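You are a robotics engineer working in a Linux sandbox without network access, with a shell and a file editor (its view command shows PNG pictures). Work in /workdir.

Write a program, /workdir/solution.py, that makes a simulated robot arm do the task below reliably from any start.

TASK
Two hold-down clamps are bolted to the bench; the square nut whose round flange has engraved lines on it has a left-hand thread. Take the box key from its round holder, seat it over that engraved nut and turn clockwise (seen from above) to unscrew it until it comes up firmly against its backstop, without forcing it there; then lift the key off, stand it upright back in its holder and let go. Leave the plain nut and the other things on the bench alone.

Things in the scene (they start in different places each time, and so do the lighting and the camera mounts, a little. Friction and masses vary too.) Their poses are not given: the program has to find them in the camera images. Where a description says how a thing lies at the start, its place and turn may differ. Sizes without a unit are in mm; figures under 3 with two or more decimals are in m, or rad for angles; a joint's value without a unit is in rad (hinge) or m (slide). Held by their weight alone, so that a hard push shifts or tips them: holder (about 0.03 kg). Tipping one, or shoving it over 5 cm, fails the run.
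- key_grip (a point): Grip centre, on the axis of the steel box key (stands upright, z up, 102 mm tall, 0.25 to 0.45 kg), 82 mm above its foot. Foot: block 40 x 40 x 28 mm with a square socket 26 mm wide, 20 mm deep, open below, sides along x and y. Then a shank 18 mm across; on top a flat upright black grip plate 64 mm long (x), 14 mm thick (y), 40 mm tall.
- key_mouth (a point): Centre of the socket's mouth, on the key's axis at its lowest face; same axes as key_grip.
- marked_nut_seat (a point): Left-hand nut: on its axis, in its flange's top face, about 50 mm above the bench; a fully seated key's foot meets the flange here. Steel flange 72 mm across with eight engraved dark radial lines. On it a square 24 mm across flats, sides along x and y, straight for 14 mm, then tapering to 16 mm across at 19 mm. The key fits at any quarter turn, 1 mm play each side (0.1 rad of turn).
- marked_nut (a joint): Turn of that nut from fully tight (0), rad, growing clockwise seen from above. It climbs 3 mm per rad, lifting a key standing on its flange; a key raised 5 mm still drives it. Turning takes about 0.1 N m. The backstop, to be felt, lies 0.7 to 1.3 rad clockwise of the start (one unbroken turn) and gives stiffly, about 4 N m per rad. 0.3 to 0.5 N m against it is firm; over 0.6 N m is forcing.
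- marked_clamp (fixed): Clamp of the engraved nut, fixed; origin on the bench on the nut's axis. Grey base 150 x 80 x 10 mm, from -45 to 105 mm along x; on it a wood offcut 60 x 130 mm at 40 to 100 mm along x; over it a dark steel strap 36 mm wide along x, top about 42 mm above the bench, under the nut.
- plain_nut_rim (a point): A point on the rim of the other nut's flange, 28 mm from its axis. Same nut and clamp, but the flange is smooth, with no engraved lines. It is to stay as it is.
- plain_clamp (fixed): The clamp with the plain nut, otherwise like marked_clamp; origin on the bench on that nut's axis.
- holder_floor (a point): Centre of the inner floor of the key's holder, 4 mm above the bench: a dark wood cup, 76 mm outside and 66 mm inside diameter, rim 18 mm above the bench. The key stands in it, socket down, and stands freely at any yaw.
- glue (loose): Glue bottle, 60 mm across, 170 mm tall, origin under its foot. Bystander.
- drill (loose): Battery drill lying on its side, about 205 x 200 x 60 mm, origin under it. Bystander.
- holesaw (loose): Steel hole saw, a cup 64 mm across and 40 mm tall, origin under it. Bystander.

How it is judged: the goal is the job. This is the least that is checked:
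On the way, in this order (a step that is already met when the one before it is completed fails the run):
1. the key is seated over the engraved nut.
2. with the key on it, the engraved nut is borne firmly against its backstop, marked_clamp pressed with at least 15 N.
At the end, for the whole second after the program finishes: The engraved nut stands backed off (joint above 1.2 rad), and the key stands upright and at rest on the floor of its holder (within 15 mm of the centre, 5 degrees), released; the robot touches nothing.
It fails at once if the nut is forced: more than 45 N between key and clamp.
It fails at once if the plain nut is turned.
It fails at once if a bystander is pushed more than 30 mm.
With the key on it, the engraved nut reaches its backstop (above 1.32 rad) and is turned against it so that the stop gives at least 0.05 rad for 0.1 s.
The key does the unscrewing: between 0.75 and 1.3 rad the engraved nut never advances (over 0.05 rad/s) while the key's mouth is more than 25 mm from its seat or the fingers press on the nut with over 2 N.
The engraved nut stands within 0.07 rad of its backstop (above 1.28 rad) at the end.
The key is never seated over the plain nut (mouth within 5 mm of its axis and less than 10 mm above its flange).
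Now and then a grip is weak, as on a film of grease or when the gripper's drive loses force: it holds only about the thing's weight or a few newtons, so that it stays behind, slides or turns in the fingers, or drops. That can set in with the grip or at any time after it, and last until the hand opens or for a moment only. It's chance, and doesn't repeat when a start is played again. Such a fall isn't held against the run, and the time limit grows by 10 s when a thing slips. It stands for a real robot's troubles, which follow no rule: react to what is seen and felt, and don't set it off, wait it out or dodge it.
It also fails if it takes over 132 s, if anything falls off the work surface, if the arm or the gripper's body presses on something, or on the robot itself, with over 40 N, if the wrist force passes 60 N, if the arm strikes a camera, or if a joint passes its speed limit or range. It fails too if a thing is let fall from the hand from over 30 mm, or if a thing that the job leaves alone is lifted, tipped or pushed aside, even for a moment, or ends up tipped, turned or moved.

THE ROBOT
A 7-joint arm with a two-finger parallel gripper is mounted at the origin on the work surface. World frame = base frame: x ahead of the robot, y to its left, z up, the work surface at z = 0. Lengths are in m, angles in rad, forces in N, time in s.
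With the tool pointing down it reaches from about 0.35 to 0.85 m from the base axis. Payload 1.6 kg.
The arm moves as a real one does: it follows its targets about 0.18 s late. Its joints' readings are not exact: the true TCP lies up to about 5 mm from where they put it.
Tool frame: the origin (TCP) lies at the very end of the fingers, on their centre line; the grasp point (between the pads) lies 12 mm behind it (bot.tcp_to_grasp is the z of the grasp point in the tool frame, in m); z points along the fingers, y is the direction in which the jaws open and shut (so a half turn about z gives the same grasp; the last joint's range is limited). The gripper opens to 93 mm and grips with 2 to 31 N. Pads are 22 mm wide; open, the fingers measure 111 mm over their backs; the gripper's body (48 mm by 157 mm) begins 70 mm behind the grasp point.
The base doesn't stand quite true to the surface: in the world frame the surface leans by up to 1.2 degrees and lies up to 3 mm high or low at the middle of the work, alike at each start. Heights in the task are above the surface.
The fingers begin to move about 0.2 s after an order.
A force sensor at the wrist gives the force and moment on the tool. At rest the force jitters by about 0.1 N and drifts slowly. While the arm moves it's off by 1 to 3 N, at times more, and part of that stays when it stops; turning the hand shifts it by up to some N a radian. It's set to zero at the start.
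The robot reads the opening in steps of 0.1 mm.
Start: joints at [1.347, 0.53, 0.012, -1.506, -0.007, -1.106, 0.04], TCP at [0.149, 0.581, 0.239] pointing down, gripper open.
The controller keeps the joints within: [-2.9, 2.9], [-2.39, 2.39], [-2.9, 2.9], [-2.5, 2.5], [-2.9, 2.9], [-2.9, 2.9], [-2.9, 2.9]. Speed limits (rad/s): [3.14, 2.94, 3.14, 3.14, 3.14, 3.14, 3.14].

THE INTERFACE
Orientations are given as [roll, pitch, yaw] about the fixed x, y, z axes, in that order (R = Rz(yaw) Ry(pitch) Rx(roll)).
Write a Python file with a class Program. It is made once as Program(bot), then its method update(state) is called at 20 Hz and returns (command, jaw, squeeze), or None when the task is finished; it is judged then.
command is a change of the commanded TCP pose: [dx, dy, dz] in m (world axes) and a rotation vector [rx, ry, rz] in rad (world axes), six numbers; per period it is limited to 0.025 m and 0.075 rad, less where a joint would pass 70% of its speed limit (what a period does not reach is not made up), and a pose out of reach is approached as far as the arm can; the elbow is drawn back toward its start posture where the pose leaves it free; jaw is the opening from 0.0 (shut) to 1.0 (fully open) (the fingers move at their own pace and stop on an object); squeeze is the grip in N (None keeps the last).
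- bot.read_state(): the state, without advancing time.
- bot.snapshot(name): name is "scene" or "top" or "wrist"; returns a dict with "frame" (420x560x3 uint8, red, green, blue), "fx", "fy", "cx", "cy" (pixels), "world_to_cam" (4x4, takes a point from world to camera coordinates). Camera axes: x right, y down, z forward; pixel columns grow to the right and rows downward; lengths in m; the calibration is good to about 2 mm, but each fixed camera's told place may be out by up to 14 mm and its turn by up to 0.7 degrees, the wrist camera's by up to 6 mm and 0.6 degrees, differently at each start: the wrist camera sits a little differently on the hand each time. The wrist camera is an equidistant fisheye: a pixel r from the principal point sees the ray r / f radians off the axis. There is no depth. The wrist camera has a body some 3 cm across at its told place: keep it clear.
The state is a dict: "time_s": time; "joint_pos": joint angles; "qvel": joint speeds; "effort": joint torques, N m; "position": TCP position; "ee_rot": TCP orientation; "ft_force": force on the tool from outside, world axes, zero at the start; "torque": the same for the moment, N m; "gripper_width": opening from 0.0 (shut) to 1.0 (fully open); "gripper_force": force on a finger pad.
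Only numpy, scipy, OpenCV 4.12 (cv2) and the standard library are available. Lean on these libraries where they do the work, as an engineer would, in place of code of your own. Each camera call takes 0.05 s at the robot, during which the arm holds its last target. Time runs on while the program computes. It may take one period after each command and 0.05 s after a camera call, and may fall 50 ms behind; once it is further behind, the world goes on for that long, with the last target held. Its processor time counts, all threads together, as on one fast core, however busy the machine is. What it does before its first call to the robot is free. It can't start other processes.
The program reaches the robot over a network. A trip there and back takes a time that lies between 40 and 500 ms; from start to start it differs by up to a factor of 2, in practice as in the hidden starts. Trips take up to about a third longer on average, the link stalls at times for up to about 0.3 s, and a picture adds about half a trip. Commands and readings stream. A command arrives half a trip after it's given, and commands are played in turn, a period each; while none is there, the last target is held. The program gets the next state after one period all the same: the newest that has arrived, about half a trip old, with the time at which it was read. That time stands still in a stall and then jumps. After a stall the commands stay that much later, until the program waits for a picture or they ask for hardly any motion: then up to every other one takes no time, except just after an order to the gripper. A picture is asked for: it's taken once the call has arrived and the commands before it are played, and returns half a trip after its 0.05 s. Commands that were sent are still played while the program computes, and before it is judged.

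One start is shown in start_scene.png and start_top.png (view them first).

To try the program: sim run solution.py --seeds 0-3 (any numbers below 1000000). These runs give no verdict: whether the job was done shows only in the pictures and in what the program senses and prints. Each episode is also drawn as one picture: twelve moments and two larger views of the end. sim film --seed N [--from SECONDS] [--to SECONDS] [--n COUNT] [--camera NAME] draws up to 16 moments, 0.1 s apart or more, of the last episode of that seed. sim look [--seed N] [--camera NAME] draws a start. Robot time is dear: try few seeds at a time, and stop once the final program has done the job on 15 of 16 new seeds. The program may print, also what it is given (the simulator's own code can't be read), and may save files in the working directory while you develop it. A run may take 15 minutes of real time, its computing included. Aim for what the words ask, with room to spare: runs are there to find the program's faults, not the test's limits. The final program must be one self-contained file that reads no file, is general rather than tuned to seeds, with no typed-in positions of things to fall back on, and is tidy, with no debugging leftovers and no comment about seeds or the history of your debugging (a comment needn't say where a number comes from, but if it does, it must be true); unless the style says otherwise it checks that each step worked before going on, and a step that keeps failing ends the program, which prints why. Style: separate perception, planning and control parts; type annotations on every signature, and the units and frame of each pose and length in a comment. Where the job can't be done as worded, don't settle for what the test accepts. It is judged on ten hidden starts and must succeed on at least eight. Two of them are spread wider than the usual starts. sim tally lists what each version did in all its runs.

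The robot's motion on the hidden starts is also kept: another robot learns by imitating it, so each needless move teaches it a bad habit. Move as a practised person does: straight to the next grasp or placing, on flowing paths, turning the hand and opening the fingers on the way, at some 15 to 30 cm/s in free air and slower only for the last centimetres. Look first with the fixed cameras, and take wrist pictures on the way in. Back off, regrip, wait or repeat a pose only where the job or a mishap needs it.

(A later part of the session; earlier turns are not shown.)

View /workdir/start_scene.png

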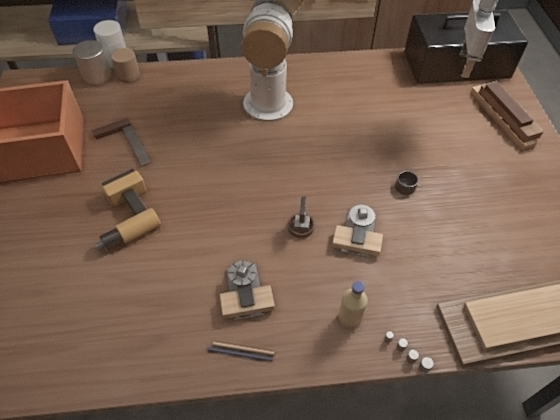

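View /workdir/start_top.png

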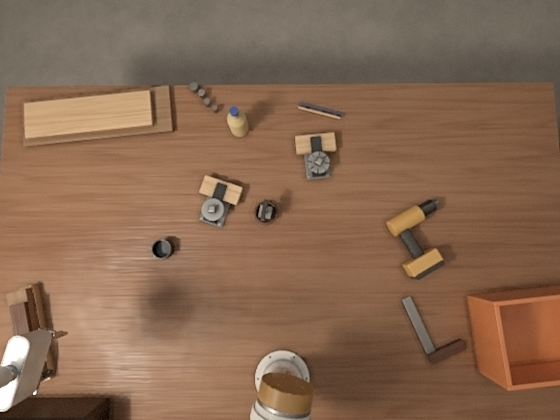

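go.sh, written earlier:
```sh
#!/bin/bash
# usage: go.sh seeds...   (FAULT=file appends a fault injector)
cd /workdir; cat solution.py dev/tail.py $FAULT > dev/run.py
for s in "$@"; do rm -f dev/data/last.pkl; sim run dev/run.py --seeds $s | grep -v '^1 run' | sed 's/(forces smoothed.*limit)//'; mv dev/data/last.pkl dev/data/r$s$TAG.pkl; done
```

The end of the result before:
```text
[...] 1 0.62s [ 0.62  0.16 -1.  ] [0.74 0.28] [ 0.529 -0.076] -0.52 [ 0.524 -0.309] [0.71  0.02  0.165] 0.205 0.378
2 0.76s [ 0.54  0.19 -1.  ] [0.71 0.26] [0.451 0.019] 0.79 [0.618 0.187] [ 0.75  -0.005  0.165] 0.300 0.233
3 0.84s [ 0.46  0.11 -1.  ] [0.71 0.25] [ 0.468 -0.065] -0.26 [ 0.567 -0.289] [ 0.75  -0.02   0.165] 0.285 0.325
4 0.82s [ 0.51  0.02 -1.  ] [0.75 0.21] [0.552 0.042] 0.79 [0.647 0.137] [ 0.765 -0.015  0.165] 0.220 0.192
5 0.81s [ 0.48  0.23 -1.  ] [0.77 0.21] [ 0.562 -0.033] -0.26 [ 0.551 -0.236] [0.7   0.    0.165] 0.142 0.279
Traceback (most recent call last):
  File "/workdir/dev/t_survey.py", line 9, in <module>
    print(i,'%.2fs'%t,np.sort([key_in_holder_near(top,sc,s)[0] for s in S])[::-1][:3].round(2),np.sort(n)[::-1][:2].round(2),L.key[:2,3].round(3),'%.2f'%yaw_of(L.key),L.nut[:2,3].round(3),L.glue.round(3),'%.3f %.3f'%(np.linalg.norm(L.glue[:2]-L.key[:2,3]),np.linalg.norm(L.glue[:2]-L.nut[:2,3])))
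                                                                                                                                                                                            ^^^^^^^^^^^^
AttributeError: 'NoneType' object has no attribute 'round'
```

```bash
cd /workdir; sed -i 's/blue = colour\[..., 2\] > 1.2 \* colour\[..., :2\].max(-1) + 8/blue = colour[..., 2] > 1.1 * colour[..., :2].max(-1) + 5/' solution.py
sed -i 's/^    return points.reshape(-1, 3)\[both.argmax()\] if both.max() > 0.05/    return points.reshape(-1, 3)[both.argmax()] if both.max() > 0.03/' solution.py
export OPENBLAS_NUM_THREADS=1; python3 dev/t_survey.py; python3 -m cProfile -s tottime dev/t_survey.py | sed -n 17,34p
```

```text
0 0.82s [ 0.42  0.23 -1.  ] [0.71 0.21] [0.474 0.131] 0.52 [0.496 0.29 ] [ 0.755 -0.05   0.165] 0.334 0.427
1 0.59s [ 0.62  0.16 -1.  ] [0.74 0.28] [ 0.529 -0.076] -0.52 [ 0.524 -0.309] [0.71  0.02  0.165] 0.205 0.378
2 0.74s [ 0.54  0.19 -1.  ] [0.71 0.26] [0.451 0.019] 0.79 [0.618 0.187] [ 0.75  -0.005  0.165] 0.300 0.233
3 0.73s [ 0.46  0.11 -1.  ] [0.71 0.25] [ 0.468 -0.065] -0.26 [ 0.567 -0.289] [ 0.75  -0.02   0.165] 0.285 0.325
4 0.62s [ 0.51  0.02 -1.  ] [0.75 0.21] [0.552 0.042] 0.79 [0.647 0.137] [ 0.77  -0.015  0.165] 0.225 0.196
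5 0.70s [ 0.48  0.23 -1.  ] [0.77 0.21] [ 0.562 -0.033] -0.26 [ 0.551 -0.236] [0.7   0.    0.165] 0.142 0.279
6 0.57s [ 0.47  0.04 -1.  ] [0.79 0.3 ] [0.525 0.033] -0.79 [0.624 0.311] [0.775 0.07  0.165] 0.253 0.284
7 0.75s [ 0.58  0.1  -1.  ] [0.68 0.28] [ 0.416 -0.136] 0.79 [ 0.581 -0.275] [0.755 0.02  0.165] 0.373 0.342
8 0.53s [ 0.48 -1.   -1.  ] [0.67 0.23] [0.459 0.02 ] -0.26 [0.44  0.351] [0.755 0.055 0.165] 0.298 0.432
9 0.79s [ 0.5   0.24 -1.  ] [0.77 0.15] [0.488 0.077] -0.26 [ 0.68  -0.107] [0.785 0.05  0.165] 0.299 0.189
10 0.71s [ 0.55  0.15 -1.  ] [0.67 0.18] [0.462 0.079] -0.52 [0.666 0.156] [ 0.755 -0.01   0.165] 0.306 0.188
11 0.63s [ 0.38  0.06 -1.  ] [0.74 0.23] [ 0.549 -0.089] 0.26 [0.427 0.166] [0.69  0.025 0.165] 0.181 0.298
12 0.45s [ 0.52 -1.   -1.  ] [0.82 0.37] [ 0.512 -0.065] 0.00 [ 0.596 -0.203] [0.715 0.01  0.165] 0.216 0.244
13 0.56s [ 0.53  0.23 -1.  ] [0.85 0.16] [ 0.552 -0.059] 0.00 [ 0.57  -0.175] [ 0.775 -0.015  0.165] 0.227 0.260
14 0.53s [ 0.52  0.05 -1.  ] [0.83 0.23] [ 0.524 -0.046] -0.52 [ 0.621 -0.268] [ 0.725 -0.015  0.165] 0.204 0.274
15 0.51s [ 0.49  0.06 -1.  ] [0.8  0.24] [ 0.434 -0.039] -0.26 [0.533 0.234] [ 0.75  -0.035  0.165] 0.316 0.346
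         1301918 function calls (1284017 primitive calls) in 23.231 seconds

   Ordered by: internal time

   ncalls  tottime  percall  cumtime  percall filename:lineno(function)
     2504   16.312    0.007   16.312    0.007 {matchTemplate}
      532    0.792    0.001    2.077    0.004 solution.py:329(engraving_near)
     1184    0.398    0.000   19.583    0.017 solution.py:343(likeness)
    27196    0.388    0.000    0.388    0.000 solution.py:78(apply)
      596    0.356    0.001    0.356    0.001 {remap}
      532    0.341    0.001    0.341    0.001 {cvtColor}
    15740    0.247    0.000    0.515    0.000 solution.py:149(project)
     2600    0.243    0.000    0.243    0.000 {GaussianBlur}
     1216    0.215    0.000    0.215    0.000 {method 'partition' of 'numpy.ndarray' objects}
      532    0.194    0.000    0.195    0.000 _pocketfft.py:58(_raw_fft)
     2504    0.187    0.000    0.431    0.000 _type_check_impl.py:373(nan_to_num)
     5008    0.177    0.000    0.324    0.000 _linalg.py:557(inv)
    11327    0.152    0.000    0.152    0.000 {Rodrigues}
```

```bash
cd /workdir; dev/go.sh 0; python3 dev/show.py 0; python3 dev/log.py 0 'grip|set_down|unscrew|release' 3
```

View /tmp/m.png

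```text
seed 0: ran (11.97 s, 0.61 s of it while the program computed)
  peaks : {'wrist_N': 21.93, 'joint_speed': 0.24}
  printed:
    Stopped: the key does not go over the nut.
seed 0 drawn, picture: /workdir/pics/film_21_0.png
0 2 calibrate_mount [-5.7  1.  -0.9] yaw -0.011 lean [-0. -0.] q 0.99 n 86 hand [473.9 131.7 136.3] 0.525
0 2 find_key [484.5 127.1   4.2] yaw 0.579 lean [-0.4 -1.3] q 0.83 n 163 hand [473.9 131.7 136.3] 0.525
0 2 find_holder [487.5 125.2   4.8] yaw 0.000 lean [0. 0.] q 0.76 n 107 hand [473.9 131.7 136.3] 0.525
0 3 find_key [475.3 261.6 103.4] yaw 0.576 lean [8.6 4.7] q 0.86 n 44 hand [480.5 263.7 167. ] 0.577
0 3 find_nut [506.  284.8  54.1] yaw -0.015 lean [-0.  -0.2] q 0.94 n 191 hand [480.5 263.7 167. ] 0.577
6.04 [484.0 125.7  71.2] 0.579 [484.2 124.8 108.6] 0.577 F [ 2.0 -1.3  0.3] T -0.009 w 45.2 g 0 grip
6.19 [484.0 125.7  71.2] 0.579 [483.7 124.9  90.7] 0.579 F [ 1.5 -1.6 -0.1] T -0.013 w 45.0 g 0 grip
6.33 [484.0 125.7  71.2] 0.579 [483.3 124.9  76.9] 0.579 F [ 1.4 -1.2 -0.1] T -0.013 w 45.0 g 0 grip
6.49 [484.0 125.7  71.2] 0.579 [483.5 125.1  71.7] 0.578 F [ 1.4 -0.9 -0.3] T -0.010 w 45.0 g 0 grip
6.63 [484.0 125.7  71.2] 0.579 [484.0 125.2  71.4] 0.578 F [ 1.4 -0.7  0.1] T -0.009 w 30.8 g 0 grip
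6.79 [484.0 125.7  71.2] 0.579 [484.0 125.2  71.3] 0.578 F [ 1.4 -0.6 -0.1] T -0.011 w 13.9 g 18 grip
8.28 [480.8 264.0 167.0] 0.580 [482.4 197.4 167.7] 0.575 F [ 2.0 -0.9 -3.2] T -0.013 w 13.9 g 18 follow
9.18 [491.4 272.3 163.5] 0.675 [480.6 264.0 166.7] 0.577 F [ 1.4 -1.2 -3.1] T -0.012 w 13.9 g 18 follow
9.28 [502.0 280.7 154.9] 0.771 [480.5 264.2 166.7] 0.578 F [ 1.5 -1.1 -3.0] T -0.015 w 13.9 g 18 follow
9.44 [502.3 280.9 145.8] 0.774 [480.4 264.4 166.7] 0.578 F [ 1.3 -1.0 -2.8] T -0.011 w 13.9 g 18 follow
9.61 [502.3 280.9 138.4] 0.774 [483.6 267.4 165.8] 0.600 F [ 2.8 -1.2 -2.6] T -0.014 w 13.9 g 18 follow
9.77 [502.3 280.9 136.8] 0.774 [491.3 274.0 162.6] 0.673 F [ 0.9 -0.4 -2.5] T -0.007 w 13.9 g 18 follow
9.92 [502.3 280.9 136.8] 0.774 [498.6 280.4 156.1] 0.748 F [ 1.2 -0.2 -2.9] T -0.010 w 13.9 g 18 lower_to
10.07 [502.3 280.9 136.4] 0.774 [501.8 282.1 147.6] 0.771 F [ 1.3  0.0 -2.7] T -0.009 w 13.9 g 18 lower_to
10.22 [502.3 280.9 133.4] 0.774 [502.0 281.9 139.4] 0.775 F [ 0.8 -0.6 -3.3] T -0.008 w 13.9 g 18 lower_to
```

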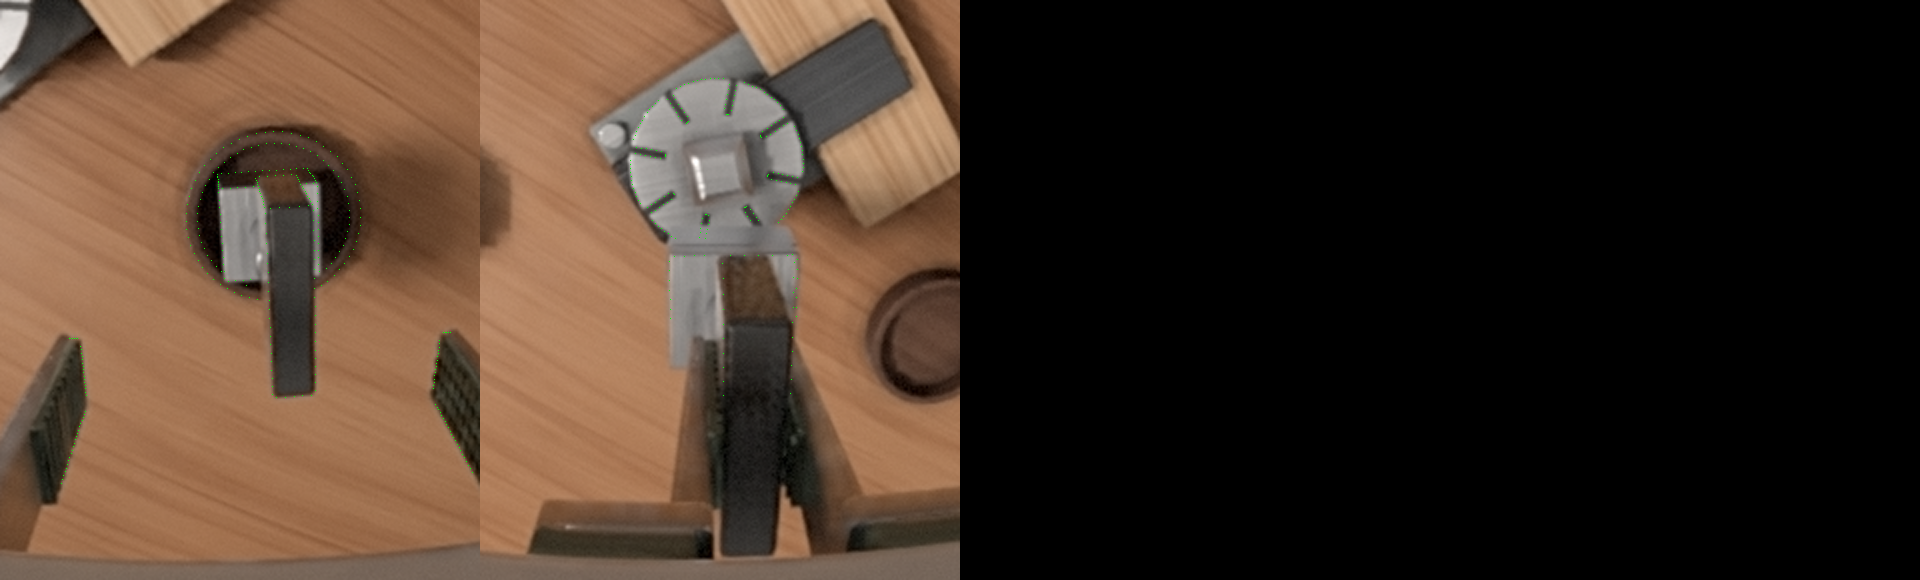

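```bash
cd /workdir; python3 - <<'E'
import re
s=open('solution.py').read()
def rep(a,b):
    global s
    assert s.count(a)==1,a
    s=s.replace(a,b)
rep("""            faces.append(polygon(np.roll(square, axis, 1) * box.half))""","""            faces.append(polygon(np.roll(square, axis, 1) * box.half, 0.002))""")
rep("def polygon(corners: Array, step: float = 0.003)","def polygon(corners: Array, step: float)")
rep("> 0.2 * np.linalg.norm(local_eye)","> 0.17 * np.linalg.norm(local_eye)")
rep("""    body = Box(pose((0, 0, -0.102)), np.array([0.026, 0.080, 0.020]))
    fingers = [Box(pose((0, side * (opening / 2 + 0.005), -0.040)), np.array([0.013, 0.007, 0.041]))
               for side in (-1, 1)]""","""    body = Box(pose((0, 0, -0.092)), np.array([0.024, 0.079, 0.010]))
    y = opening / 2 + 0.005
    fingers = [Box(pose((0, side, -0.041)), np.array([0.012, 0.0045, 0.041])) for side in (-y, y)]""")
a=s.index("def find_key(");b=s.index("def find_nut(")
s=s[:a]+'''def find_standing_key(view: View, hand: Pose, guess: Pose) -> Pose | None:
    """The key standing within 3 cm of guess, under the open hand."""
    screens = hand_boxes(hand, JAW_SPAN)
    guesses = [guess @ spin(angle) for angle in np.linspace(-0.45, 0.45, 7)]
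    key = search(view, [(each, key_edges(view, each, screens)) for each in guesses],
                 lattice((0.03, 0.03, 0), 0.002))
    key, agreed = refine(view, key_edges(view, key, screens), key,
                         (0.01, 0.01, 0.006, 0.005, 0.005, 0.2))
    return key if agreed > 0.55 else None


def find_held_key(view: View, hand: Pose, guess: Pose) -> Pose | None:
    """The key between the pads, where it may have slid or swung in the plane of its plate."""
    edges = key_edges(view, guess, hand_boxes(hand, 2 * KEY_PLATE.half[1]))
    crossing = edges[abs(edges[:, 4]) > 0.5]  # only these tell of a move in that plane
    tensor = edge_tensor(view, 0.8)

    def rated(start: Pose, swing: float) -> tuple[float, Pose]:
        key, agreed = refine(view, edges, start, (0.003, 0.002, 0.003, 0.005, swing, 0.01))
        return agreed * float(edge_support(view, tensor, placed_edges(key, crossing), NO_SHIFT)[0]), key

    pivot = KEY_PLATE.centre
    swung = [(guess @ pivot @ pose(rotvec=(0, swing, 0)) @ np.linalg.inv(pivot),
              np.vstack([edges, crossing])) for swing in np.linspace(-0.21, 0.21, 15)]
    slides = (lattice((0.008, 0, 0.02), (0.001, 1, 0.002)) - (0, 0, 0.01)) @ guess[:3, :3].T
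    as_gripped, slipped = rated(guess, 0.005), rated(search(view, swung, slides), 0.03)
    score, key = slipped if slipped[0] > 1.15 * as_gripped[0] else as_gripped
    return key if score > 0.25 else None


'''+s[b:]
rep("edges, np.zeros((1, 3)))[0])","edges, NO_SHIFT)[0])")
rep("def edge_support(","NO_SHIFT = np.zeros((1, 3))\n\n\ndef edge_support(")
rep("""        self.readings.append(state)
        self.target = self.hand()
""","""        self.readings.append(state)
        if np.linalg.norm(difference(self.hand(), self.target) * (1, 1, 1, 0.2, 0.2, 0.2)) > 0.003:
            self.target = self.hand()  # the controller has cut a command short
""")
rep("calibrate_mount(view, self.arm.target)","calibrate_mount(view, self.arm.hand())")
rep("self.mount @ np.linalg.inv(self.arm.target)","self.mount @ np.linalg.inv(self.arm.hand())")
rep("find_standing_key(view, self.arm.target,","find_standing_key(view, self.arm.hand(),")
rep("        hand = self.arm.target\n","        hand = self.arm.hand()\n")
open('solution.py','w').write(s)
E
cat > dev/t_held.py <<'E'
import sys,pickle,time;sys.path.insert(0,'.')
import solution as S
from solution import *
np.set_printoptions(precision=1,suppress=True,linewidth=190)
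r0=S.refine
def rf(v,e,g,d):
    T,q=r0(v,e,g,d);D=np.linalg.inv(hand@np.linalg.inv(GRASP))@T
    print('   ',D[:3,3]*1e3,Rotation.from_matrix(D[:3,:3]).as_rotvec()*57.3,'q %.2f sup %.2f'%(q,edge_support(v,edge_tensor(v,.8),placed_edges(T,e[abs(e[:,4])>.5]),NO_SHIFT)[0]),end='');return T,q
S.refine=rf;ims=[]
for s in sys.argv[1:]:
    for n,w,st,b,h in pickle.load(open(f'dev/data/r{s}.pkl','rb'))['pics']:
        if not h or n!='wrist':continue
        hand=Arm(st).hand();v=View.of(w,True)._replace(to_camera=b['mount']@np.linalg.inv(hand))
        print(s,end='');k=find_held_key(v,hand,hand@np.linalg.inv(b['grasp']));print('' if k is not None else ' NONE')
        im=cv2.resize(w['frame'][180:380,245:345,::-1],None,fx=4,fy=4,interpolation=cv2.INTER_CUBIC)
        if k is not None:
            for u in v.project(apply(k,key_edges(v,k,hand_boxes(hand,.014))[:,:3])):cv2.circle(im,tuple(((u-[245,180]+.5)*4).astype(int)),1,(0,255,0),-1)
        ims.append(im)
cv2.imwrite('/tmp/m.png',np.hstack(ims[:4]))
E
python3 dev/t_held.py 0
```

View /tmp/m.png

```text
0    [-1.1  1.4 -1. ] [ 0.9 -0.1 -0.8] q 0.60 sup 0.36    [-1.3  1.4 -1.3] [ 0.9  0.1 -0.8] q 0.60 sup 0.37 NONE
```

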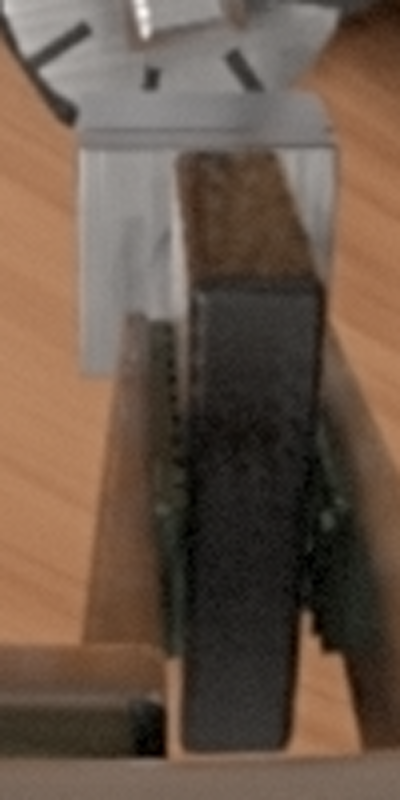

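```bash
cd /workdir; cat > dev/ed.py <<'E'
s=open('solution.py').read()
def rep(a,b):
    global s
    assert s.count(a)==1,(s.count(a),a)
    s=s.replace(a,b)
def cut(a,b,new):
    global s
    i=s.index(a);j=s.index(b,i) if b else len(s);s=s[:i]+new+s[j:]
def save(): open('solution.py','w').write(s)
E
PYTHONPATH=dev python3 - <<'E'
from ed import *
rep("(0.003, 0.002, 0.003, 0.005, swing, 0.01))","(0.003, 0.001, 0.003, 1e-4, swing, 1e-4))")
rep("rated(guess, 0.005)","rated(guess, 1e-4)")
rep("slipped[0] > 1.15 * as","slipped[0] > 1.4 * as")
rep("return key if score > 0.25","return key if score > 0.1")
save()
E
python3 dev/t_held.py 0;dev/go.sh 0; python3 dev/show.py 0; python3 dev/log.py 0 'set_down|unscrew|release' 2
```

View /tmp/m.png

```text
0    [0.4 0.9 3.3] [0. 0. 0.] q 0.59 sup 0.36    [-0.5  0.9  2.1] [0.  0.6 0. ] q 0.62 sup 0.37
seed 0: ran (31.39 s, 0.82 s of it while the program computed)
  peaks : {'wrist_N': 25.23, 'joint_speed': 0.19}
  printed:
    Done: the nut is at its backstop and the key stands in its holder.
seed 0 drawn, picture: /workdir/pics/film_22_0.png
0 2 calibrate_mount [-5.7  1.1 -0.9] yaw -0.010 lean [-0. -0.] q 0.99 n 86 hand [473.9 131.7 136.3] 0.525
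0 2 find_standing_key [484.4 127.1   5.4] yaw 0.577 lean [ 0.  -0.8] q 0.80 n 249 hand [473.9 131.7 136.3] 0.525
0 2 find_holder [487.6 125.3   5.6] yaw 0.000 lean [-0.  0.] q 0.84 n 106 hand [473.9 131.7 136.3] 0.525
0 3 rated [479.3 264.7 102.3] yaw 0.576 lean [-0.1 -0. ] q 0.60 n 205 hand [480.7 264.7 168.2] 0.576
0 3 rated [480.  265.1 102.3] yaw 0.576 lean [-0.9 -0.5] q 0.74 n 205 hand [480.7 264.7 168.2] 0.576
0 3 find_nut [506.  284.8  54.3] yaw -0.015 lean [-0.  -0.2] q 0.99 n 182 hand [480.7 264.7 168.2] 0.576
0 4 rated [488.1 126.2  51.3] yaw -0.279 lean [-0.1 -0. ] q 0.68 n 201 hand [489.1 125.  116.3] -0.279
0 4 rated [487.8 126.3  51.4] yaw -0.279 lean [ 0.3 -0.1] q 0.71 n 201 hand [489.1 125.  116.3] -0.279
0 4 find_holder [487.8 126.2   5.5] yaw 0.000 lean [-0.  0.] q 0.76 n 88 hand [489.1 125.  116.3] -0.279
0 5 find_standing_key [486.7 125.5   6. ] yaw -0.295 lean [-0.3 -0.2] q 0.76 n 250 hand [487.4 126.4 136.7] -0.280
8.07 [480.8 265.6 167.6] 0.579 [483.2 189.9 168.8] 0.574 F [ 1.8 -0.0 -3.5] T -0.019 w 13.9 g 18 follow
9.01 [487.0 270.1 167.0] 0.624 [480.9 265.1 167.9] 0.576 F [ 1.5 -1.0 -3.3] T -0.009 w 13.9 g 18 follow
9.08 [496.3 277.0 163.7] 0.691 [480.8 265.2 167.8] 0.577 F [ 1.2 -1.1 -3.2] T -0.011 w 13.9 g 18 follow
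9.22 [505.0 283.4 158.0] 0.754 [480.8 265.4 167.8] 0.577 F [ 1.4 -1.3 -3.2] T -0.008 w 13.9 g 18 follow
9.28 [507.4 285.1 151.9] 0.771 [480.7 265.5 167.8] 0.577 F [ 1.5 -0.9 -2.9] T -0.009 w 13.9 g 18 follow
9.41 [507.4 285.1 145.9] 0.771 [480.7 265.6 167.8] 0.577 F [ 1.3 -1.1 -3.1] T -0.007 w 13.9 g 18 follow
9.45 [507.4 285.1 141.1] 0.771 [480.8 265.9 167.9] 0.580 F [ 1.3 -1.2 -3.2] T -0.009 w 13.9 g 18 follow
9.60 [507.4 285.1 139.3] 0.771 [486.9 271.1 167.6] 0.629 F [ 2.0 -1.8 -2.0] T -0.007 w 13.9 g 18 follow
9.71 [507.4 285.1 139.3] 0.771 [495.3 277.7 164.6] 0.685 F [ 1.0 -0.7 -3.4] T -0.008 w 13.9 g 18 lower_to
9.80 [507.4 285.1 139.3] 0.771 [501.9 282.6 160.0] 0.730 F [ 1.9 -0.1 -2.8] T -0.009 w 13.9 g 18 lower_to
9.91 [507.4 285.1 139.3] 0.771 [505.8 285.4 152.9] 0.758 F [ 1.4 -0.0 -3.4] T -0.005 w 13.9 g 18 lower_to
10.01 [507.4 285.1 137.9] 0.771 [507.3 285.5 147.5] 0.766 F [ 1.0 -0.2 -3.9] T -0.004 w 13.9 g 18 lower_to
10.08 [507.4 285.1 135.4] 0.771 [507.6 285.3 144.2] 0.769 F [ 1.5  0.0 -3.4] T -0.018 w 13.9 g 18 lower_to
10.21 [507.4 285.1 132.9] 0.771 [507.3 285.4 140.8] 0.770 F [ 1.0 -0.5 -3.7] T -0.011 w 13.9 g 18 lower_to
10.31 [507.4 285.1 130.6] 0.771 [507.5 285.5 140.2] 0.771 F [ 1.3 -1.0 -3.5] T -0.005 w 13.9 g 18 lower_to
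10.39 [507.4 285.1 129.3] 0.771 [507.7 285.5 140.1] 0.771 F [ 1.3 -0.6 -3.6] T -0.011 w 13.9 g 18 lower_to
10.51 [507.4 285.1 128.6] 0.771 [507.7 285.5 139.9] 0.771 F [ 1.3 -0.5 -3.0] T -0.007 w 13.9 g 18 lower_to
10.62 [507.4 285.1 127.8] 0.771 [507.8 285.5 138.5] 0.771 F [ 1.3 -0.7 -2.8] T -0.004 w 13.9 g 18 lower_to
10.71 [507.4 285.1 126.3] 0.771 [507.6 285.4 136.3] 0.771 F [ 1.3 -0.8 -2.9] T -0.008 w 13.9 g 18 lower_to
10.80 [507.4 285.1 124.3] 0.771 [506.9 284.8 133.8] 0.771 F [-1.1 -2.7  0.2] T 0.002 w 13.9 g 18 lower_to
10.91 [507.4 285.1 122.2] 0.771 [506.7 284.4 131.0] 0.771 F [ 0.3 -2.6 -3.0] T 0.008 w 13.9 g 18 lower_to
11.02 [507.4 285.1 121.0] 0.771 [506.8 284.4 129.4] 0.771 F [-0.7 -2.9 -3.1] T 0.013 w 13.9 g 18 lower_to
11.12 [507.4 285.1 120.4] 0.771 [506.9 284.5 128.6] 0.771 F [-1.8 -3.7 -3.0] T 0.022 w 13.9 g 18 lower_to
11.22 [507.4 285.1 120.1] 0.771 [507.2 284.8 128.0] 0.771 F [-1.9 -3.0 -3.4] T 0.022 w 13.9 g 18 lower_to
11.26 [507.4 285.1 119.9] 0.771 [507.3 284.9 127.5] 0.771 F [-1.8 -3.6 -2.6] T 0.019 w 13.9 g 18 lower_to
11.40 [507.4 285.1 119.8] 0.771 [507.3 284.9 125.0] 0.771 F [-1.8 -3.6 -2.4] T 0.016 w 13.9 g 18 lower_to
11.50 [507.4 285.1 119.8] 0.771 [507.3 284.9 123.0] 0.770 F [-1.9 -3.4 -3.1] T 0.021 w 13.9 g 18 lower_to
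11.61 [507.4 285.1 119.8] 0.771 [507.3 285.0 121.4] 0.770 F [-2.1 -3.5 -2.5] T 0.013 w 13.9 g 18 lower_to
11.70 [507.4 285.1 119.5] 0.771 [507.4 285.0 120.7] 0.770 F [-1.8 -3.5 -2.7] T 0.015 w 13.9 g 18 lower_to
11.78 [507.4 285.1 119.3] 0.771 [507.5 285.1 120.5] 0.770 F [-1.3 -3.4 -2.5] T 0.013 w 13.9 g 18 lower_to
11.87 [507.4 285.1 119.1] 0.771 [507.5 285.1 120.3] 0.770 F [-2.0 -3.7 -2.3] T 0.012 w 13.9 g 18 lower_to
12.00 [507.4 285.1 118.9] 0.771 [507.6 285.2 120.2] 0.770 F [-1.6 -3.4 -2.5] T 0.004 w 13.9 g 18 lower_to
12.08 [507.4 285.1 118.8] 0.771 [507.6 285.2 120.1] 0.770 F [-1.7 -3.6 -2.5] T 0.004 w 13.9 g 18 lower_to
12.20 [507.4 285.1 118.7] 0.771 [507.6 285.2 120.1] 0.770 F [-1.5 -3.5 -2.5] T 0.017 w 13.9 g 18 lower_to
12.31 [507.4 285.1 118.6] 0.771 [507.7 285.2 119.9] 0.770 F [-2.1 -3.5 -1.0] T 0.012 w 13.9 g 18 lower_to
12.38 [507.4 285.1 118.5] 0.771 [507.7 285.3 119.9] 0.770 F [-2.3 -3.5 -0.3] T 0.013 w 13.9 g 18 lower_to
12.50 [507.4 285.1 119.0] 0.766 [507.8 285.3 119.8] 0.770 F [-2.4 -3.9  2.4] T 0.011 w 13.9 g 18 advance
12.59 [507.4 285.1 120.0] 0.741 [507.8 285.3 119.8] 0.770 F [-3.0 -3.7  3.1] T 0.009 w 13.9 g 18 advance
12.71 [507.4 285.1 120.7] 0.696 [507.9 285.4 119.7] 0.770 F [-2.8 -3.8  3.8] T 0.017 w 13.9 g 18 advance
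12.81 [507.5 285.0 120.8] 0.636 [507.9 285.4 119.7] 0.771 F [-2.8 -3.4  4.4] T 0.014 w 13.9 g 18 advance
12.89 [507.5 284.9 121.0] 0.576 [507.9 285.4 119.7] 0.771 F [-3.2 -4.1  4.9] T 0.013 w 13.9 g 18 advance
13.02 [507.5 284.9 121.2] 0.516 [508.0 285.4 119.7] 0.771 F [-2.9 -3.9  5.3] T 0.014 w 13.9 g 31 advance
13.11 [507.6 284.8 121.4] 0.456 [507.9 285.5 119.7] 0.766 F [-2.3 -4.7  4.3] T 0.041 w 13.9 g 31 advance
13.21 [507.6 284.7 121.6] 0.396 [507.7 285.3 119.9] 0.747 F [-0.5 -4.7 -1.2] T 0.080 w 13.9 g 31 advance
13.31 [507.6 284.7 121.7] 0.336 [507.6 284.8 120.1] 0.709 F [ 0.3 -5.1 -4.0] T 0.086 w 13.9 g 31 advance
13.39 [507.6 284.6 121.9] 0.276 [507.7 284.3 120.2] 0.667 F [ 0.7 -5.8 -3.6] T 0.098 w 13.9 g 31 advance
13.51 [507.7 284.5 122.1] 0.223 [507.8 284.0 120.4] 0.601 F [ 0.4 -5.3 -3.5] T 0.114 w 13.9 g 31 advance
13.62 [507.7 284.5 122.2] 0.197 [507.8 283.9 120.6] 0.537 F [ 0.5 -5.8 -4.1] T 0.109 w 13.9 g 31 advance
13.70 [507.7 284.4 122.2] 0.183 [507.8 283.8 120.8] 0.488 F [ 0.9 -6.3 -3.7] T 0.112 w 13.9 g 31 advance
13.78 [507.7 284.4 122.2] 0.177 [507.9 283.7 120.9] 0.443 F [ 0.7 -6.4 -3.1] T 0.103 w 13.9 g 31 advance
13.91 [507.7 284.4 122.2] 0.174 [507.9 283.6 121.1] 0.363 F [ 0.6 -6.9 -3.2] T 0.107 w 13.9 g 31 advance
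14.01 [507.7 284.4 122.2] 0.172 [508.0 283.4 121.3] 0.303 F [ 0.9 -6.8 -3.2] T 0.106 w 13.9 g 31 advance
14.11 [507.7 284.4 122.2] 0.172 [508.0 283.3 121.4] 0.252 F [ 0.8 -6.7 -2.7] T 0.100 w 13.9 g 31 advance
14.21 [507.7 284.3 122.3] 0.166 [508.0 283.3 121.5] 0.217 F [ 1.0 -7.1 -2.7] T 0.096 w 13.9 g 31 advance
14.32 [507.7 284.3 122.3] 0.148 [508.0 283.2 121.6] 0.194 F [ 0.7 -7.1 -2.5] T 0.096 w 13.9 g 31 advance
14.41 [507.7 284.3 122.4] 0.129 [508.0 283.3 121.6] 0.183 F [ 1.0 -7.7 -1.9] T 0.101 w 13.9 g 31 advance
14.49 [507.7 284.2 122.4] 0.115 [508.1 283.3 121.6] 0.178 F [ 0.7 -8.0 -1.4] T 0.096 w 13.9 g 31 advance
14.60 [507.7 284.2 122.4] 0.106 [508.1 283.4 121.6] 0.175 F [ 0.4 -8.3 -1.9] T 0.105 w 13.9 g 31 advance
14.68 [507.7 284.2 122.5] 0.100 [508.1 283.4 121.6] 0.173 F [ 0.6 -8.2 -2.9] T 0.098 w 13.9 g 31 advance
14.81 [507.7 284.1 122.5] 0.096 [508.1 283.4 121.6] 0.167 F [ 1.2 -8.2 -2.8] T 0.096 w 13.9 g 31 advance
14.91 [507.7 284.1 122.5] 0.089 [508.1 283.3 121.7] 0.153 F [ 0.7 -8.5 -3.0] T 0.104 w 13.9 g 31 advance
14.99 [507.7 284.1 122.5] 0.080 [508.1 283.3 121.7] 0.140 F [ 1.0 -8.4 -1.8] T 0.105 w 13.9 g 31 advance
15.11 [507.7 284.0 122.6] 0.067 [508.1 283.3 121.7] 0.124 F [ 0.7 -8.5 -2.4] T 0.104 w 13.9 g 31 advance
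15.20 [507.7 284.0 122.6] 0.054 [508.1 283.2 121.8] 0.113 F [ 0.4 -8.5 -2.3] T 0.102 w 13.9 g 31 advance
15.30 [507.7 283.9 122.6] 0.042 [508.1 283.2 121.8] 0.105 F [ 1.0 -8.5 -2.7] T 0.095 w 13.9 g 31 advance
15.40 [507.7 283.9 122.7] 0.033 [508.1 283.2 121.8] 0.099 F [ 0.8 -8.5 -2.8] T 0.099 w 13.9 g 31 advance
15.48 [507.7 283.9 122.7] 0.025 [508.1 283.2 121.9] 0.094 F [ 0.4 -8.3 -2.7] T 0.101 w 13.9 g 31 advance
15.59 [507.7 283.8 122.7] 0.018 [508.1 283.2 121.9] 0.085 F [ 0.9 -8.6 -2.8] T 0.092 w 13.9 g 31 advance
15.71 [507.7 283.8 122.7] 0.010 [508.1 283.1 121.9] 0.072 F [ 1.5 -8.0 -2.5] T 0.095 w 13.9 g 31 advance
15.80 [507.7 283.8 122.8] -0.001 [508.1 283.1 121.9] 0.061 F [ 0.9 -8.0 -3.0] T 0.097 w 13.9 g 31 advance
15.91 [507.7 283.7 122.8] -0.012 [508.1 283.1 122.0] 0.048 F [ 0.7 -7.7 -2.9] T 0.102 w 13.9 g 31 advance
16.00 [507.7 283.7 122.8] -0.023 [508.1 283.0 122.0] 0.039 F [ 1.0 -8.1 -2.6] T 0.096 w 13.9 g 31 advance
16.11 [507.7 283.7 122.9] -0.034 [508.1 283.0 122.0] 0.030 F [ 0.8 -8.3 -2.9] T 0.096 w 13.9 g 31 advance
16.20 [507.7 283.6 122.9] -0.043 [508.1 283.0 122.1] 0.023 F [ 1.0 -8.5 -3.0] T 0.091 w 13.9 g 31 advance
16.28 [507.7 283.6 122.9] -0.051 [508.1 283.0 122.1] 0.016 F [ 0.7 -8.2 -3.0] T 0.094 w 13.9 g 31 advance
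16.38 [507.7 283.6 122.9] -0.059 [508.1 283.0 122.1] 0.006 F [ 0.5 -8.4 -2.7] T 0.095 w 13.9 g 31 advance
16.51 [507.7 283.5 123.0] -0.068 [508.1 282.9 122.2] -0.007 F [ 1.1 -8.1 -3.0] T 0.091 w 13.9 g 31 advance
16.60 [507.7 283.5 123.0] -0.079 [508.1 282.9 122.2] -0.017 F [ 1.0 -8.4 -2.7] T 0.095 w 13.9 g 31 advance
16.71 [507.7 283.5 123.0] -0.090 [508.1 282.9 122.2] -0.028 F [ 1.0 -8.0 -2.8] T 0.091 w 13.9 g 31 advance
16.79 [507.7 283.4 123.1] -0.100 [508.1 282.8 122.2] -0.036 F [ 0.9 -8.5 -3.4] T 0.098 w 13.9 g 31 advance
16.90 [507.7 283.4 123.1] -0.110 [508.1 282.8 122.3] -0.046 F [ 1.4 -8.3 -2.7] T 0.094 w 13.9 g 31 advance
17.00 [507.7 283.4 123.1] -0.120 [508.1 282.8 122.3] -0.054 F [ 1.0 -8.7 -2.7] T 0.091 w 13.9 g 31 advance
17.11 [507.7 283.3 123.1] -0.129 [508.1 282.8 122.3] -0.064 F [ 1.0 -8.3 -2.3] T 0.092 w 13.9 g 31 advance
17.21 [507.7 283.3 123.2] -0.138 [508.1 282.8 122.4] -0.074 F [ 1.1 -8.4 -3.1] T 0.089 w 13.9 g 31 advance
17.31 [507.7 283.2 123.2] -0.148 [508.1 282.7 122.4] -0.084 F [ 0.6 -8.5 -3.0] T 0.087 w 13.9 g 31 advance
17.38 [507.7 283.2 123.2] -0.157 [508.1 282.7 122.4] -0.092 F [ 1.2 -8.8 -2.9] T 0.093 w 13.9 g 31 advance
17.51 [507.7 283.2 123.3] -0.167 [508.1 282.7 122.5] -0.105 F [ 0.9 -9.2 -3.3] T 0.087 w 13.9 g 31 advance
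17.60 [507.7 283.1 123.3] -0.178 [508.1 282.7 122.5] -0.114 F [ 0.7 -8.7 -3.6] T 0.086 w 13.9 g 31 advance
17.67 [507.7 283.1 123.3] -0.186 [508.1 282.6 122.5] -0.120 F [ 0.5 -8.7 -3.1] T 0.090 w 13.9 g 31 advance
17.79 [507.7 283.1 123.3] -0.195 [508.1 282.6 122.5] -0.132 F [ 0.7 -8.4 -3.0] T 0.091 w 13.9 g 31 advance
17.90 [507.7 283.0 123.4] -0.205 [508.1 282.6 122.6] -0.142 F [ 0.9 -8.1 -3.0] T 0.092 w 13.9 g 31 advance
18.00 [507.7 283.0 123.4] -0.215 [508.1 282.6 122.6] -0.151 F [ 1.0 -8.2 -2.6] T 0.091 w 13.9 g 31 advance
18.09 [507.7 283.0 123.4] -0.225 [508.1 282.5 122.6] -0.160 F [ 0.8 -8.5 -2.5] T 0.089 w 13.9 g 31 advance
18.19 [507.7 282.9 123.5] -0.234 [508.1 282.5 122.7] -0.170 F [ 0.7 -8.8 -2.9] T 0.094 w 13.9 g 31 advance
18.31 [507.7 282.9 123.5] -0.244 [508.1 282.5 122.7] -0.181 F [ 0.9 -8.9 -2.6] T 0.090 w 13.9 g 31 advance
18.39 [507.7 282.8 123.5] -0.254 [508.1 282.5 122.7] -0.189 F [ 1.0 -8.9 -2.7] T 0.087 w 13.9 g 31 advance
18.48 [507.6 282.8 123.5] -0.263 [508.1 282.4 122.7] -0.197 F [ 1.2 -8.7 -2.8] T 0.088 w 13.9 g 31 advance
18.62 [507.6 282.8 123.6] -0.272 [508.1 282.4 122.8] -0.211 F [ 0.7 -8.5 -2.7] T 0.090 w 13.9 g 31 advance
18.71 [507.6 282.7 123.6] -0.283 [508.1 282.4 122.8] -0.220 F [ 0.8 -8.3 -2.8] T 0.087 w 13.9 g 31 advance
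18.81 [507.6 282.7 123.6] -0.293 [508.1 282.4 122.8] -0.229 F [ 1.1 -8.2 -2.7] T 0.087 w 13.9 g 31 advance
18.88 [507.6 282.7 123.7] -0.302 [508.1 282.3 122.9] -0.237 F [ 1.3 -8.6 -2.8] T 0.084 w 13.9 g 31 advance
18.96 [507.6 282.6 123.7] -0.310 [508.0 282.3 122.9] -0.244 F [ 1.2 -8.8 -2.8] T 0.084 w 13.9 g 31 advance
19.11 [507.6 282.6 123.7] -0.320 [508.0 282.3 122.9] -0.258 F [ 1.1 -8.8 -2.7] T 0.086 w 13.9 g 31 advance
19.21 [507.6 282.6 123.7] -0.331 [508.0 282.3 123.0] -0.268 F [ 0.8 -8.4 -3.0] T 0.088 w 13.9 g 31 advance
19.31 [507.6 282.5 123.8] -0.341 [508.0 282.2 123.0] -0.278 F [ 0.6 -8.5 -3.1] T 0.087 w 13.9 g 31 advance
19.39 [507.6 282.5 123.8] -0.351 [508.0 282.2 123.0] -0.286 F [ 0.7 -8.5 -3.0] T 0.085 w 13.9 g 31 advance
19.46 [507.6 282.5 123.8] -0.359 [508.0 282.2 123.0] -0.292 F [ 0.7 -8.5 -2.8] T 0.085 w 13.9 g 31 advance
19.61 [507.6 282.4 123.9] -0.369 [508.0 282.2 123.1] -0.306 F [ 1.2 -8.1 -3.0] T 0.089 w 13.9 g 31 advance
19.69 [507.6 282.4 123.9] -0.379 [508.0 282.1 123.1] -0.314 F [ 1.0 -8.6 -2.7] T 0.080 w 13.9 g 31 advance
19.80 [507.6 282.4 123.9] -0.388 [508.0 282.1 123.1] -0.325 F [ 0.8 -8.2 -2.7] T 0.081 w 13.9 g 31 advance
19.90 [507.6 282.3 123.9] -0.398 [508.0 282.1 123.1] -0.335 F [ 0.4 -8.6 -2.9] T 0.101 w 13.9 g 31 advance
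20.02 [507.6 282.3 124.0] -0.407 [508.0 282.0 123.2] -0.346 F [ 0.7 -8.4 -3.2] T 0.127 w 13.9 g 31 advance
20.11 [507.6 282.2 124.0] -0.413 [508.0 282.0 123.2] -0.354 F [ 1.2 -8.8 -3.1] T 0.155 w 13.9 g 31 advance
20.22 [507.6 282.2 124.0] -0.417 [507.9 282.0 123.2] -0.364 F [ 0.6 -8.7 -3.3] T 0.180 w 13.9 g 31 advance
20.31 [507.6 282.2 124.0] -0.421 [507.9 282.0 123.2] -0.372 F [ 0.7 -8.4 -3.6] T 0.207 w 13.9 g 31 advance
20.39 [507.6 282.2 124.0] -0.424 [507.9 282.0 123.2] -0.380 F [ 0.9 -8.9 -3.4] T 0.228 w 13.9 g 31 advance
20.52 [507.6 282.1 124.0] -0.427 [507.9 281.9 123.2] -0.392 F [ 0.9 -8.9 -3.8] T 0.252 w 13.9 g 31 advance
20.57 [507.6 282.1 124.0] -0.431 [507.9 281.9 123.2] -0.397 F [ 1.3 -8.8 -3.9] T 0.272 w 13.9 g 31 advance
20.72 [507.6 282.1 124.1] -0.433 [507.9 281.9 123.2] -0.407 F [ 1.1 -8.6 -4.1] T 0.305 w 13.9 g 31 advance
20.79 [507.6 282.0 124.1] -0.435 [507.9 281.9 123.2] -0.411 F [ 1.1 -8.8 -4.1] T 0.311 w 13.9 g 31 advance
20.91 [507.6 282.0 124.1] -0.437 [507.9 281.9 123.2] -0.416 F [ 0.9 -8.6 -4.3] T 0.328 w 13.9 g 31 advance
21.00 [507.6 282.0 124.1] -0.438 [507.9 281.9 123.2] -0.419 F [ 0.7 -8.7 -4.1] T 0.338 w 13.9 g 31 advance
21.11 [507.6 282.0 124.1] -0.439 [507.9 281.9 123.2] -0.423 F [ 1.0 -8.7 -4.1] T 0.348 w 13.9 g 31 advance
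21.18 [507.6 281.9 124.1] -0.440 [507.9 281.9 123.2] -0.425 F [ 0.8 -8.3 -4.2] T 0.361 w 13.9 g 31 advance
21.32 [507.6 281.9 124.1] -0.441 [507.9 281.9 123.2] -0.429 F [ 0.8 -8.1 -4.7] T 0.367 w 13.9 g 31 advance
21.42 [507.6 281.9 124.1] -0.441 [507.9 281.9 123.2] -0.431 F [ 0.9 -8.2 -4.2] T 0.369 w 13.9 g 31 advance
21.50 [507.6 281.9 124.1] -0.442 [507.9 281.9 123.2] -0.432 F [ 0.9 -8.2 -4.5] T 0.381 w 13.9 g 31 advance
21.61 [507.6 281.8 124.1] -0.443 [507.9 281.9 123.2] -0.434 F [ 0.9 -8.2 -4.7] T 0.384 w 13.9 g 31 advance
21.71 [507.6 281.8 124.1] -0.443 [507.9 281.8 123.2] -0.435 F [ 1.0 -8.2 -4.8] T 0.389 w 13.9 g 31 advance
21.78 [507.6 281.8 124.1] -0.443 [507.9 281.8 123.2] -0.436 F [ 1.3 -8.1 -4.5] T 0.392 w 13.9 g 31 advance
21.88 [507.6 281.8 124.1] -0.444 [507.9 281.8 123.2] -0.437 F [ 1.0 -8.1 -4.2] T 0.385 w 13.9 g 31 advance
22.00 [507.6 281.8 124.1] -0.444 [507.8 281.8 123.3] -0.438 F [ 1.2 -8.1 -5.5] T 0.394 w 13.9 g 31 advance
22.11 [507.6 281.7 124.1] -0.445 [507.8 281.8 123.3] -0.440 F [ 1.8 -8.3 -7.1] T 0.393 w 13.9 g 31 advance
22.15 [507.6 281.7 124.1] -0.445 [507.7 281.8 123.3] -0.440 F [ 1.6 -8.1 -8.0] T 0.398 w 13.9 g 31 advance
22.15 [507.6 281.7 124.1] -0.445 [507.7 281.8 123.3] -0.440 F [ 1.6 -8.1 -8.0] T 0.398 w 13.9 g 31 advance
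22.40 [507.6 281.7 124.0] -0.427 [507.7 281.8 123.5] -0.442 F [ 2.3 -8.1 -9.6] T 0.395 w 13.9 g 31 advance
22.51 [507.6 281.7 123.8] -0.363 [507.7 281.8 123.5] -0.443 F [ 2.4 -8.0 -9.6] T 0.401 w 13.9 g 31 advance
22.60 [507.6 281.8 123.6] -0.298 [507.7 281.8 123.6] -0.443 F [  2.4  -8.1 -10.4] T 0.398 w 13.9 g 31 advance
22.71 [507.6 281.8 123.6] -0.280 [507.7 281.8 123.7] -0.444 F [ 2.8 -8.1 -9.9] T 0.393 w 13.9 g 31 advance
24.31 [488.8 124.7 115.5] -0.280 [493.1 148.8 169.4] -0.282 F [ 2.3 -4.6 -2.3] T -0.034 w 13.9 g 31 follow
25.21 [489.0 125.0 113.9] -0.280 [488.9 124.7 116.2] -0.280 F [ 2.1 -3.0 -3.1] T -0.031 w 13.9 g 31 follow
25.31 [489.0 125.0 109.4] -0.280 [488.9 124.6 116.2] -0.280 F [ 2.2 -3.2 -3.1] T -0.035 w 13.9 g 31 follow
25.43 [489.0 125.0 103.2] -0.280 [488.9 124.5 116.1] -0.280 F [ 2.0 -3.1 -3.6] T -0.032 w 13.9 g 31 follow
25.52 [489.0 125.0  96.8] -0.280 [488.9 124.5 116.1] -0.280 F [ 2.1 -3.0 -3.5] T -0.031 w 13.9 g 31 follow
25.62 [489.0 125.0  90.5] -0.280 [488.8 124.5 116.0] -0.280 F [ 2.3 -3.3 -3.4] T -0.033 w 13.9 g 31 follow
25.72 [489.0 125.0  86.0] -0.280 [488.8 124.6 115.6] -0.280 F [ 1.6 -2.8 -3.0] T -0.035 w 13.9 g 31 follow
25.82 [489.0 125.0  84.5] -0.280 [489.3 125.0 114.2] -0.280 F [ 1.7 -3.2 -2.9] T -0.032 w 13.9 g 31 follow
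25.93 [489.0 125.0  84.4] -0.280 [489.7 125.3 110.1] -0.280 F [ 2.1 -3.2 -2.7] T -0.030 w 13.9 g 31 lower_to
26.03 [489.0 125.0  84.4] -0.280 [489.2 125.1 103.6] -0.280 F [ 2.1 -3.4 -2.8] T -0.036 w 13.9 g 31 lower_to
26.12 [489.0 125.0  84.4] -0.280 [488.9 125.0  98.1] -0.280 F [ 2.2 -3.6 -3.1] T -0.033 w 13.9 g 31 lower_to
26.23 [489.0 125.0  83.0] -0.280 [488.8 125.0  91.6] -0.280 F [ 1.8 -3.2 -3.3] T -0.034 w 13.9 g 31 lower_to
26.32 [489.0 125.0  80.5] -0.280 [488.6 125.0  87.1] -0.280 F [ 1.7 -3.3 -3.5] T -0.035 w 13.9 g 31 lower_to
26.39 [489.0 125.0  78.0] -0.280 [488.6 125.2  85.5] -0.280 F [ 2.1 -3.4 -3.2] T -0.025 w 13.9 g 31 lower_to
26.50 [489.0 125.0  75.6] -0.280 [489.0 125.3  84.9] -0.280 F [ 1.8 -3.2 -2.9] T -0.035 w 13.9 g 31 lower_to
26.61 [489.0 125.0  74.2] -0.280 [489.2 125.5  84.9] -0.280 F [ 2.0 -3.5 -3.1] T -0.033 w 13.9 g 31 lower_to
26.72 [489.0 125.0  73.6] -0.280 [489.3 125.6  84.9] -0.280 F [ 1.9 -3.3 -3.2] T -0.034 w 13.9 g 31 lower_to
26.81 [489.0 125.0  72.9] -0.280 [489.5 125.7  84.0] -0.280 F [ 1.9 -3.5 -3.1] T -0.038 w 13.9 g 31 lower_to
26.92 [489.0 125.0  71.6] -0.280 [489.3 125.5  81.9] -0.280 F [ 2.0 -3.1 -3.4] T -0.035 w 13.9 g 31 lower_to
26.92 [489.0 125.0  70.7] -0.280 [489.3 125.5  81.9] -0.280 F [ 2.0 -3.1 -3.4] T -0.035 w 13.9 g 31 lower_to
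27.09 [489.0 125.0  70.3] -0.280 [489.0 125.2  77.5] -0.280 F [ 2.5 -3.2 -3.5] T -0.028 w 13.9 g 31 lower_to
27.18 [489.0 125.0  70.1] -0.280 [489.0 125.1  75.7] -0.280 F [ 2.1 -3.0 -3.2] T -0.030 w 13.9 g 31 lower_to
27.32 [489.0 125.0  70.0] -0.280 [489.0 125.1  74.1] -0.280 F [ 2.3 -2.9 -3.6] T -0.028 w 13.9 g 31 lower_to
27.42 [489.0 125.0  70.0] -0.280 [489.1 125.2  73.9] -0.280 F [ 2.3 -3.0 -3.1] T -0.035 w 13.9 g 31 lower_to
27.51 [489.0 125.0  69.9] -0.280 [489.2 125.3  73.7] -0.280 F [ 2.6 -2.6 -2.9] T -0.031 w 13.9 g 31 lower_to
27.62 [489.0 125.0  69.9] -0.280 [489.3 125.1  73.2] -0.280 F [-0.1 -2.6 14.2] T -0.018 w 13.9 g 31 release
27.72 [489.0 125.0  69.9] -0.280 [489.7 125.0  73.1] -0.280 F [-0.6 -2.8 16.0] T -0.027 w 13.9 g 31 release
27.81 [489.0 125.0  69.9] -0.280 [490.0 125.0  73.1] -0.280 F [-1.3 -3.0 20.9] T -0.027 w 13.9 g 31 release
27.91 [489.0 125.0  69.9] -0.280 [490.3 125.0  73.1] -0.280 F [-2.0 -3.2 23.4] T -0.027 w 13.9 g 31 release
28.03 [489.0 125.0  69.9] -0.280 [490.5 125.0  73.0] -0.280 F [-2.4 -2.9 25.0] T -0.027 w 13.9 g 31 release
28.13 [489.0 125.0  69.9] -0.280 [490.5 125.0  73.0] -0.280 F [-2.6 -2.9 24.9] T -0.025 w 13.9 g 31 release
28.19 [489.0 125.0  69.9] -0.280 [490.5 125.0  73.0] -0.280 F [-2.7 -3.1 25.1] T -0.030 w 13.9 g 31 release
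```

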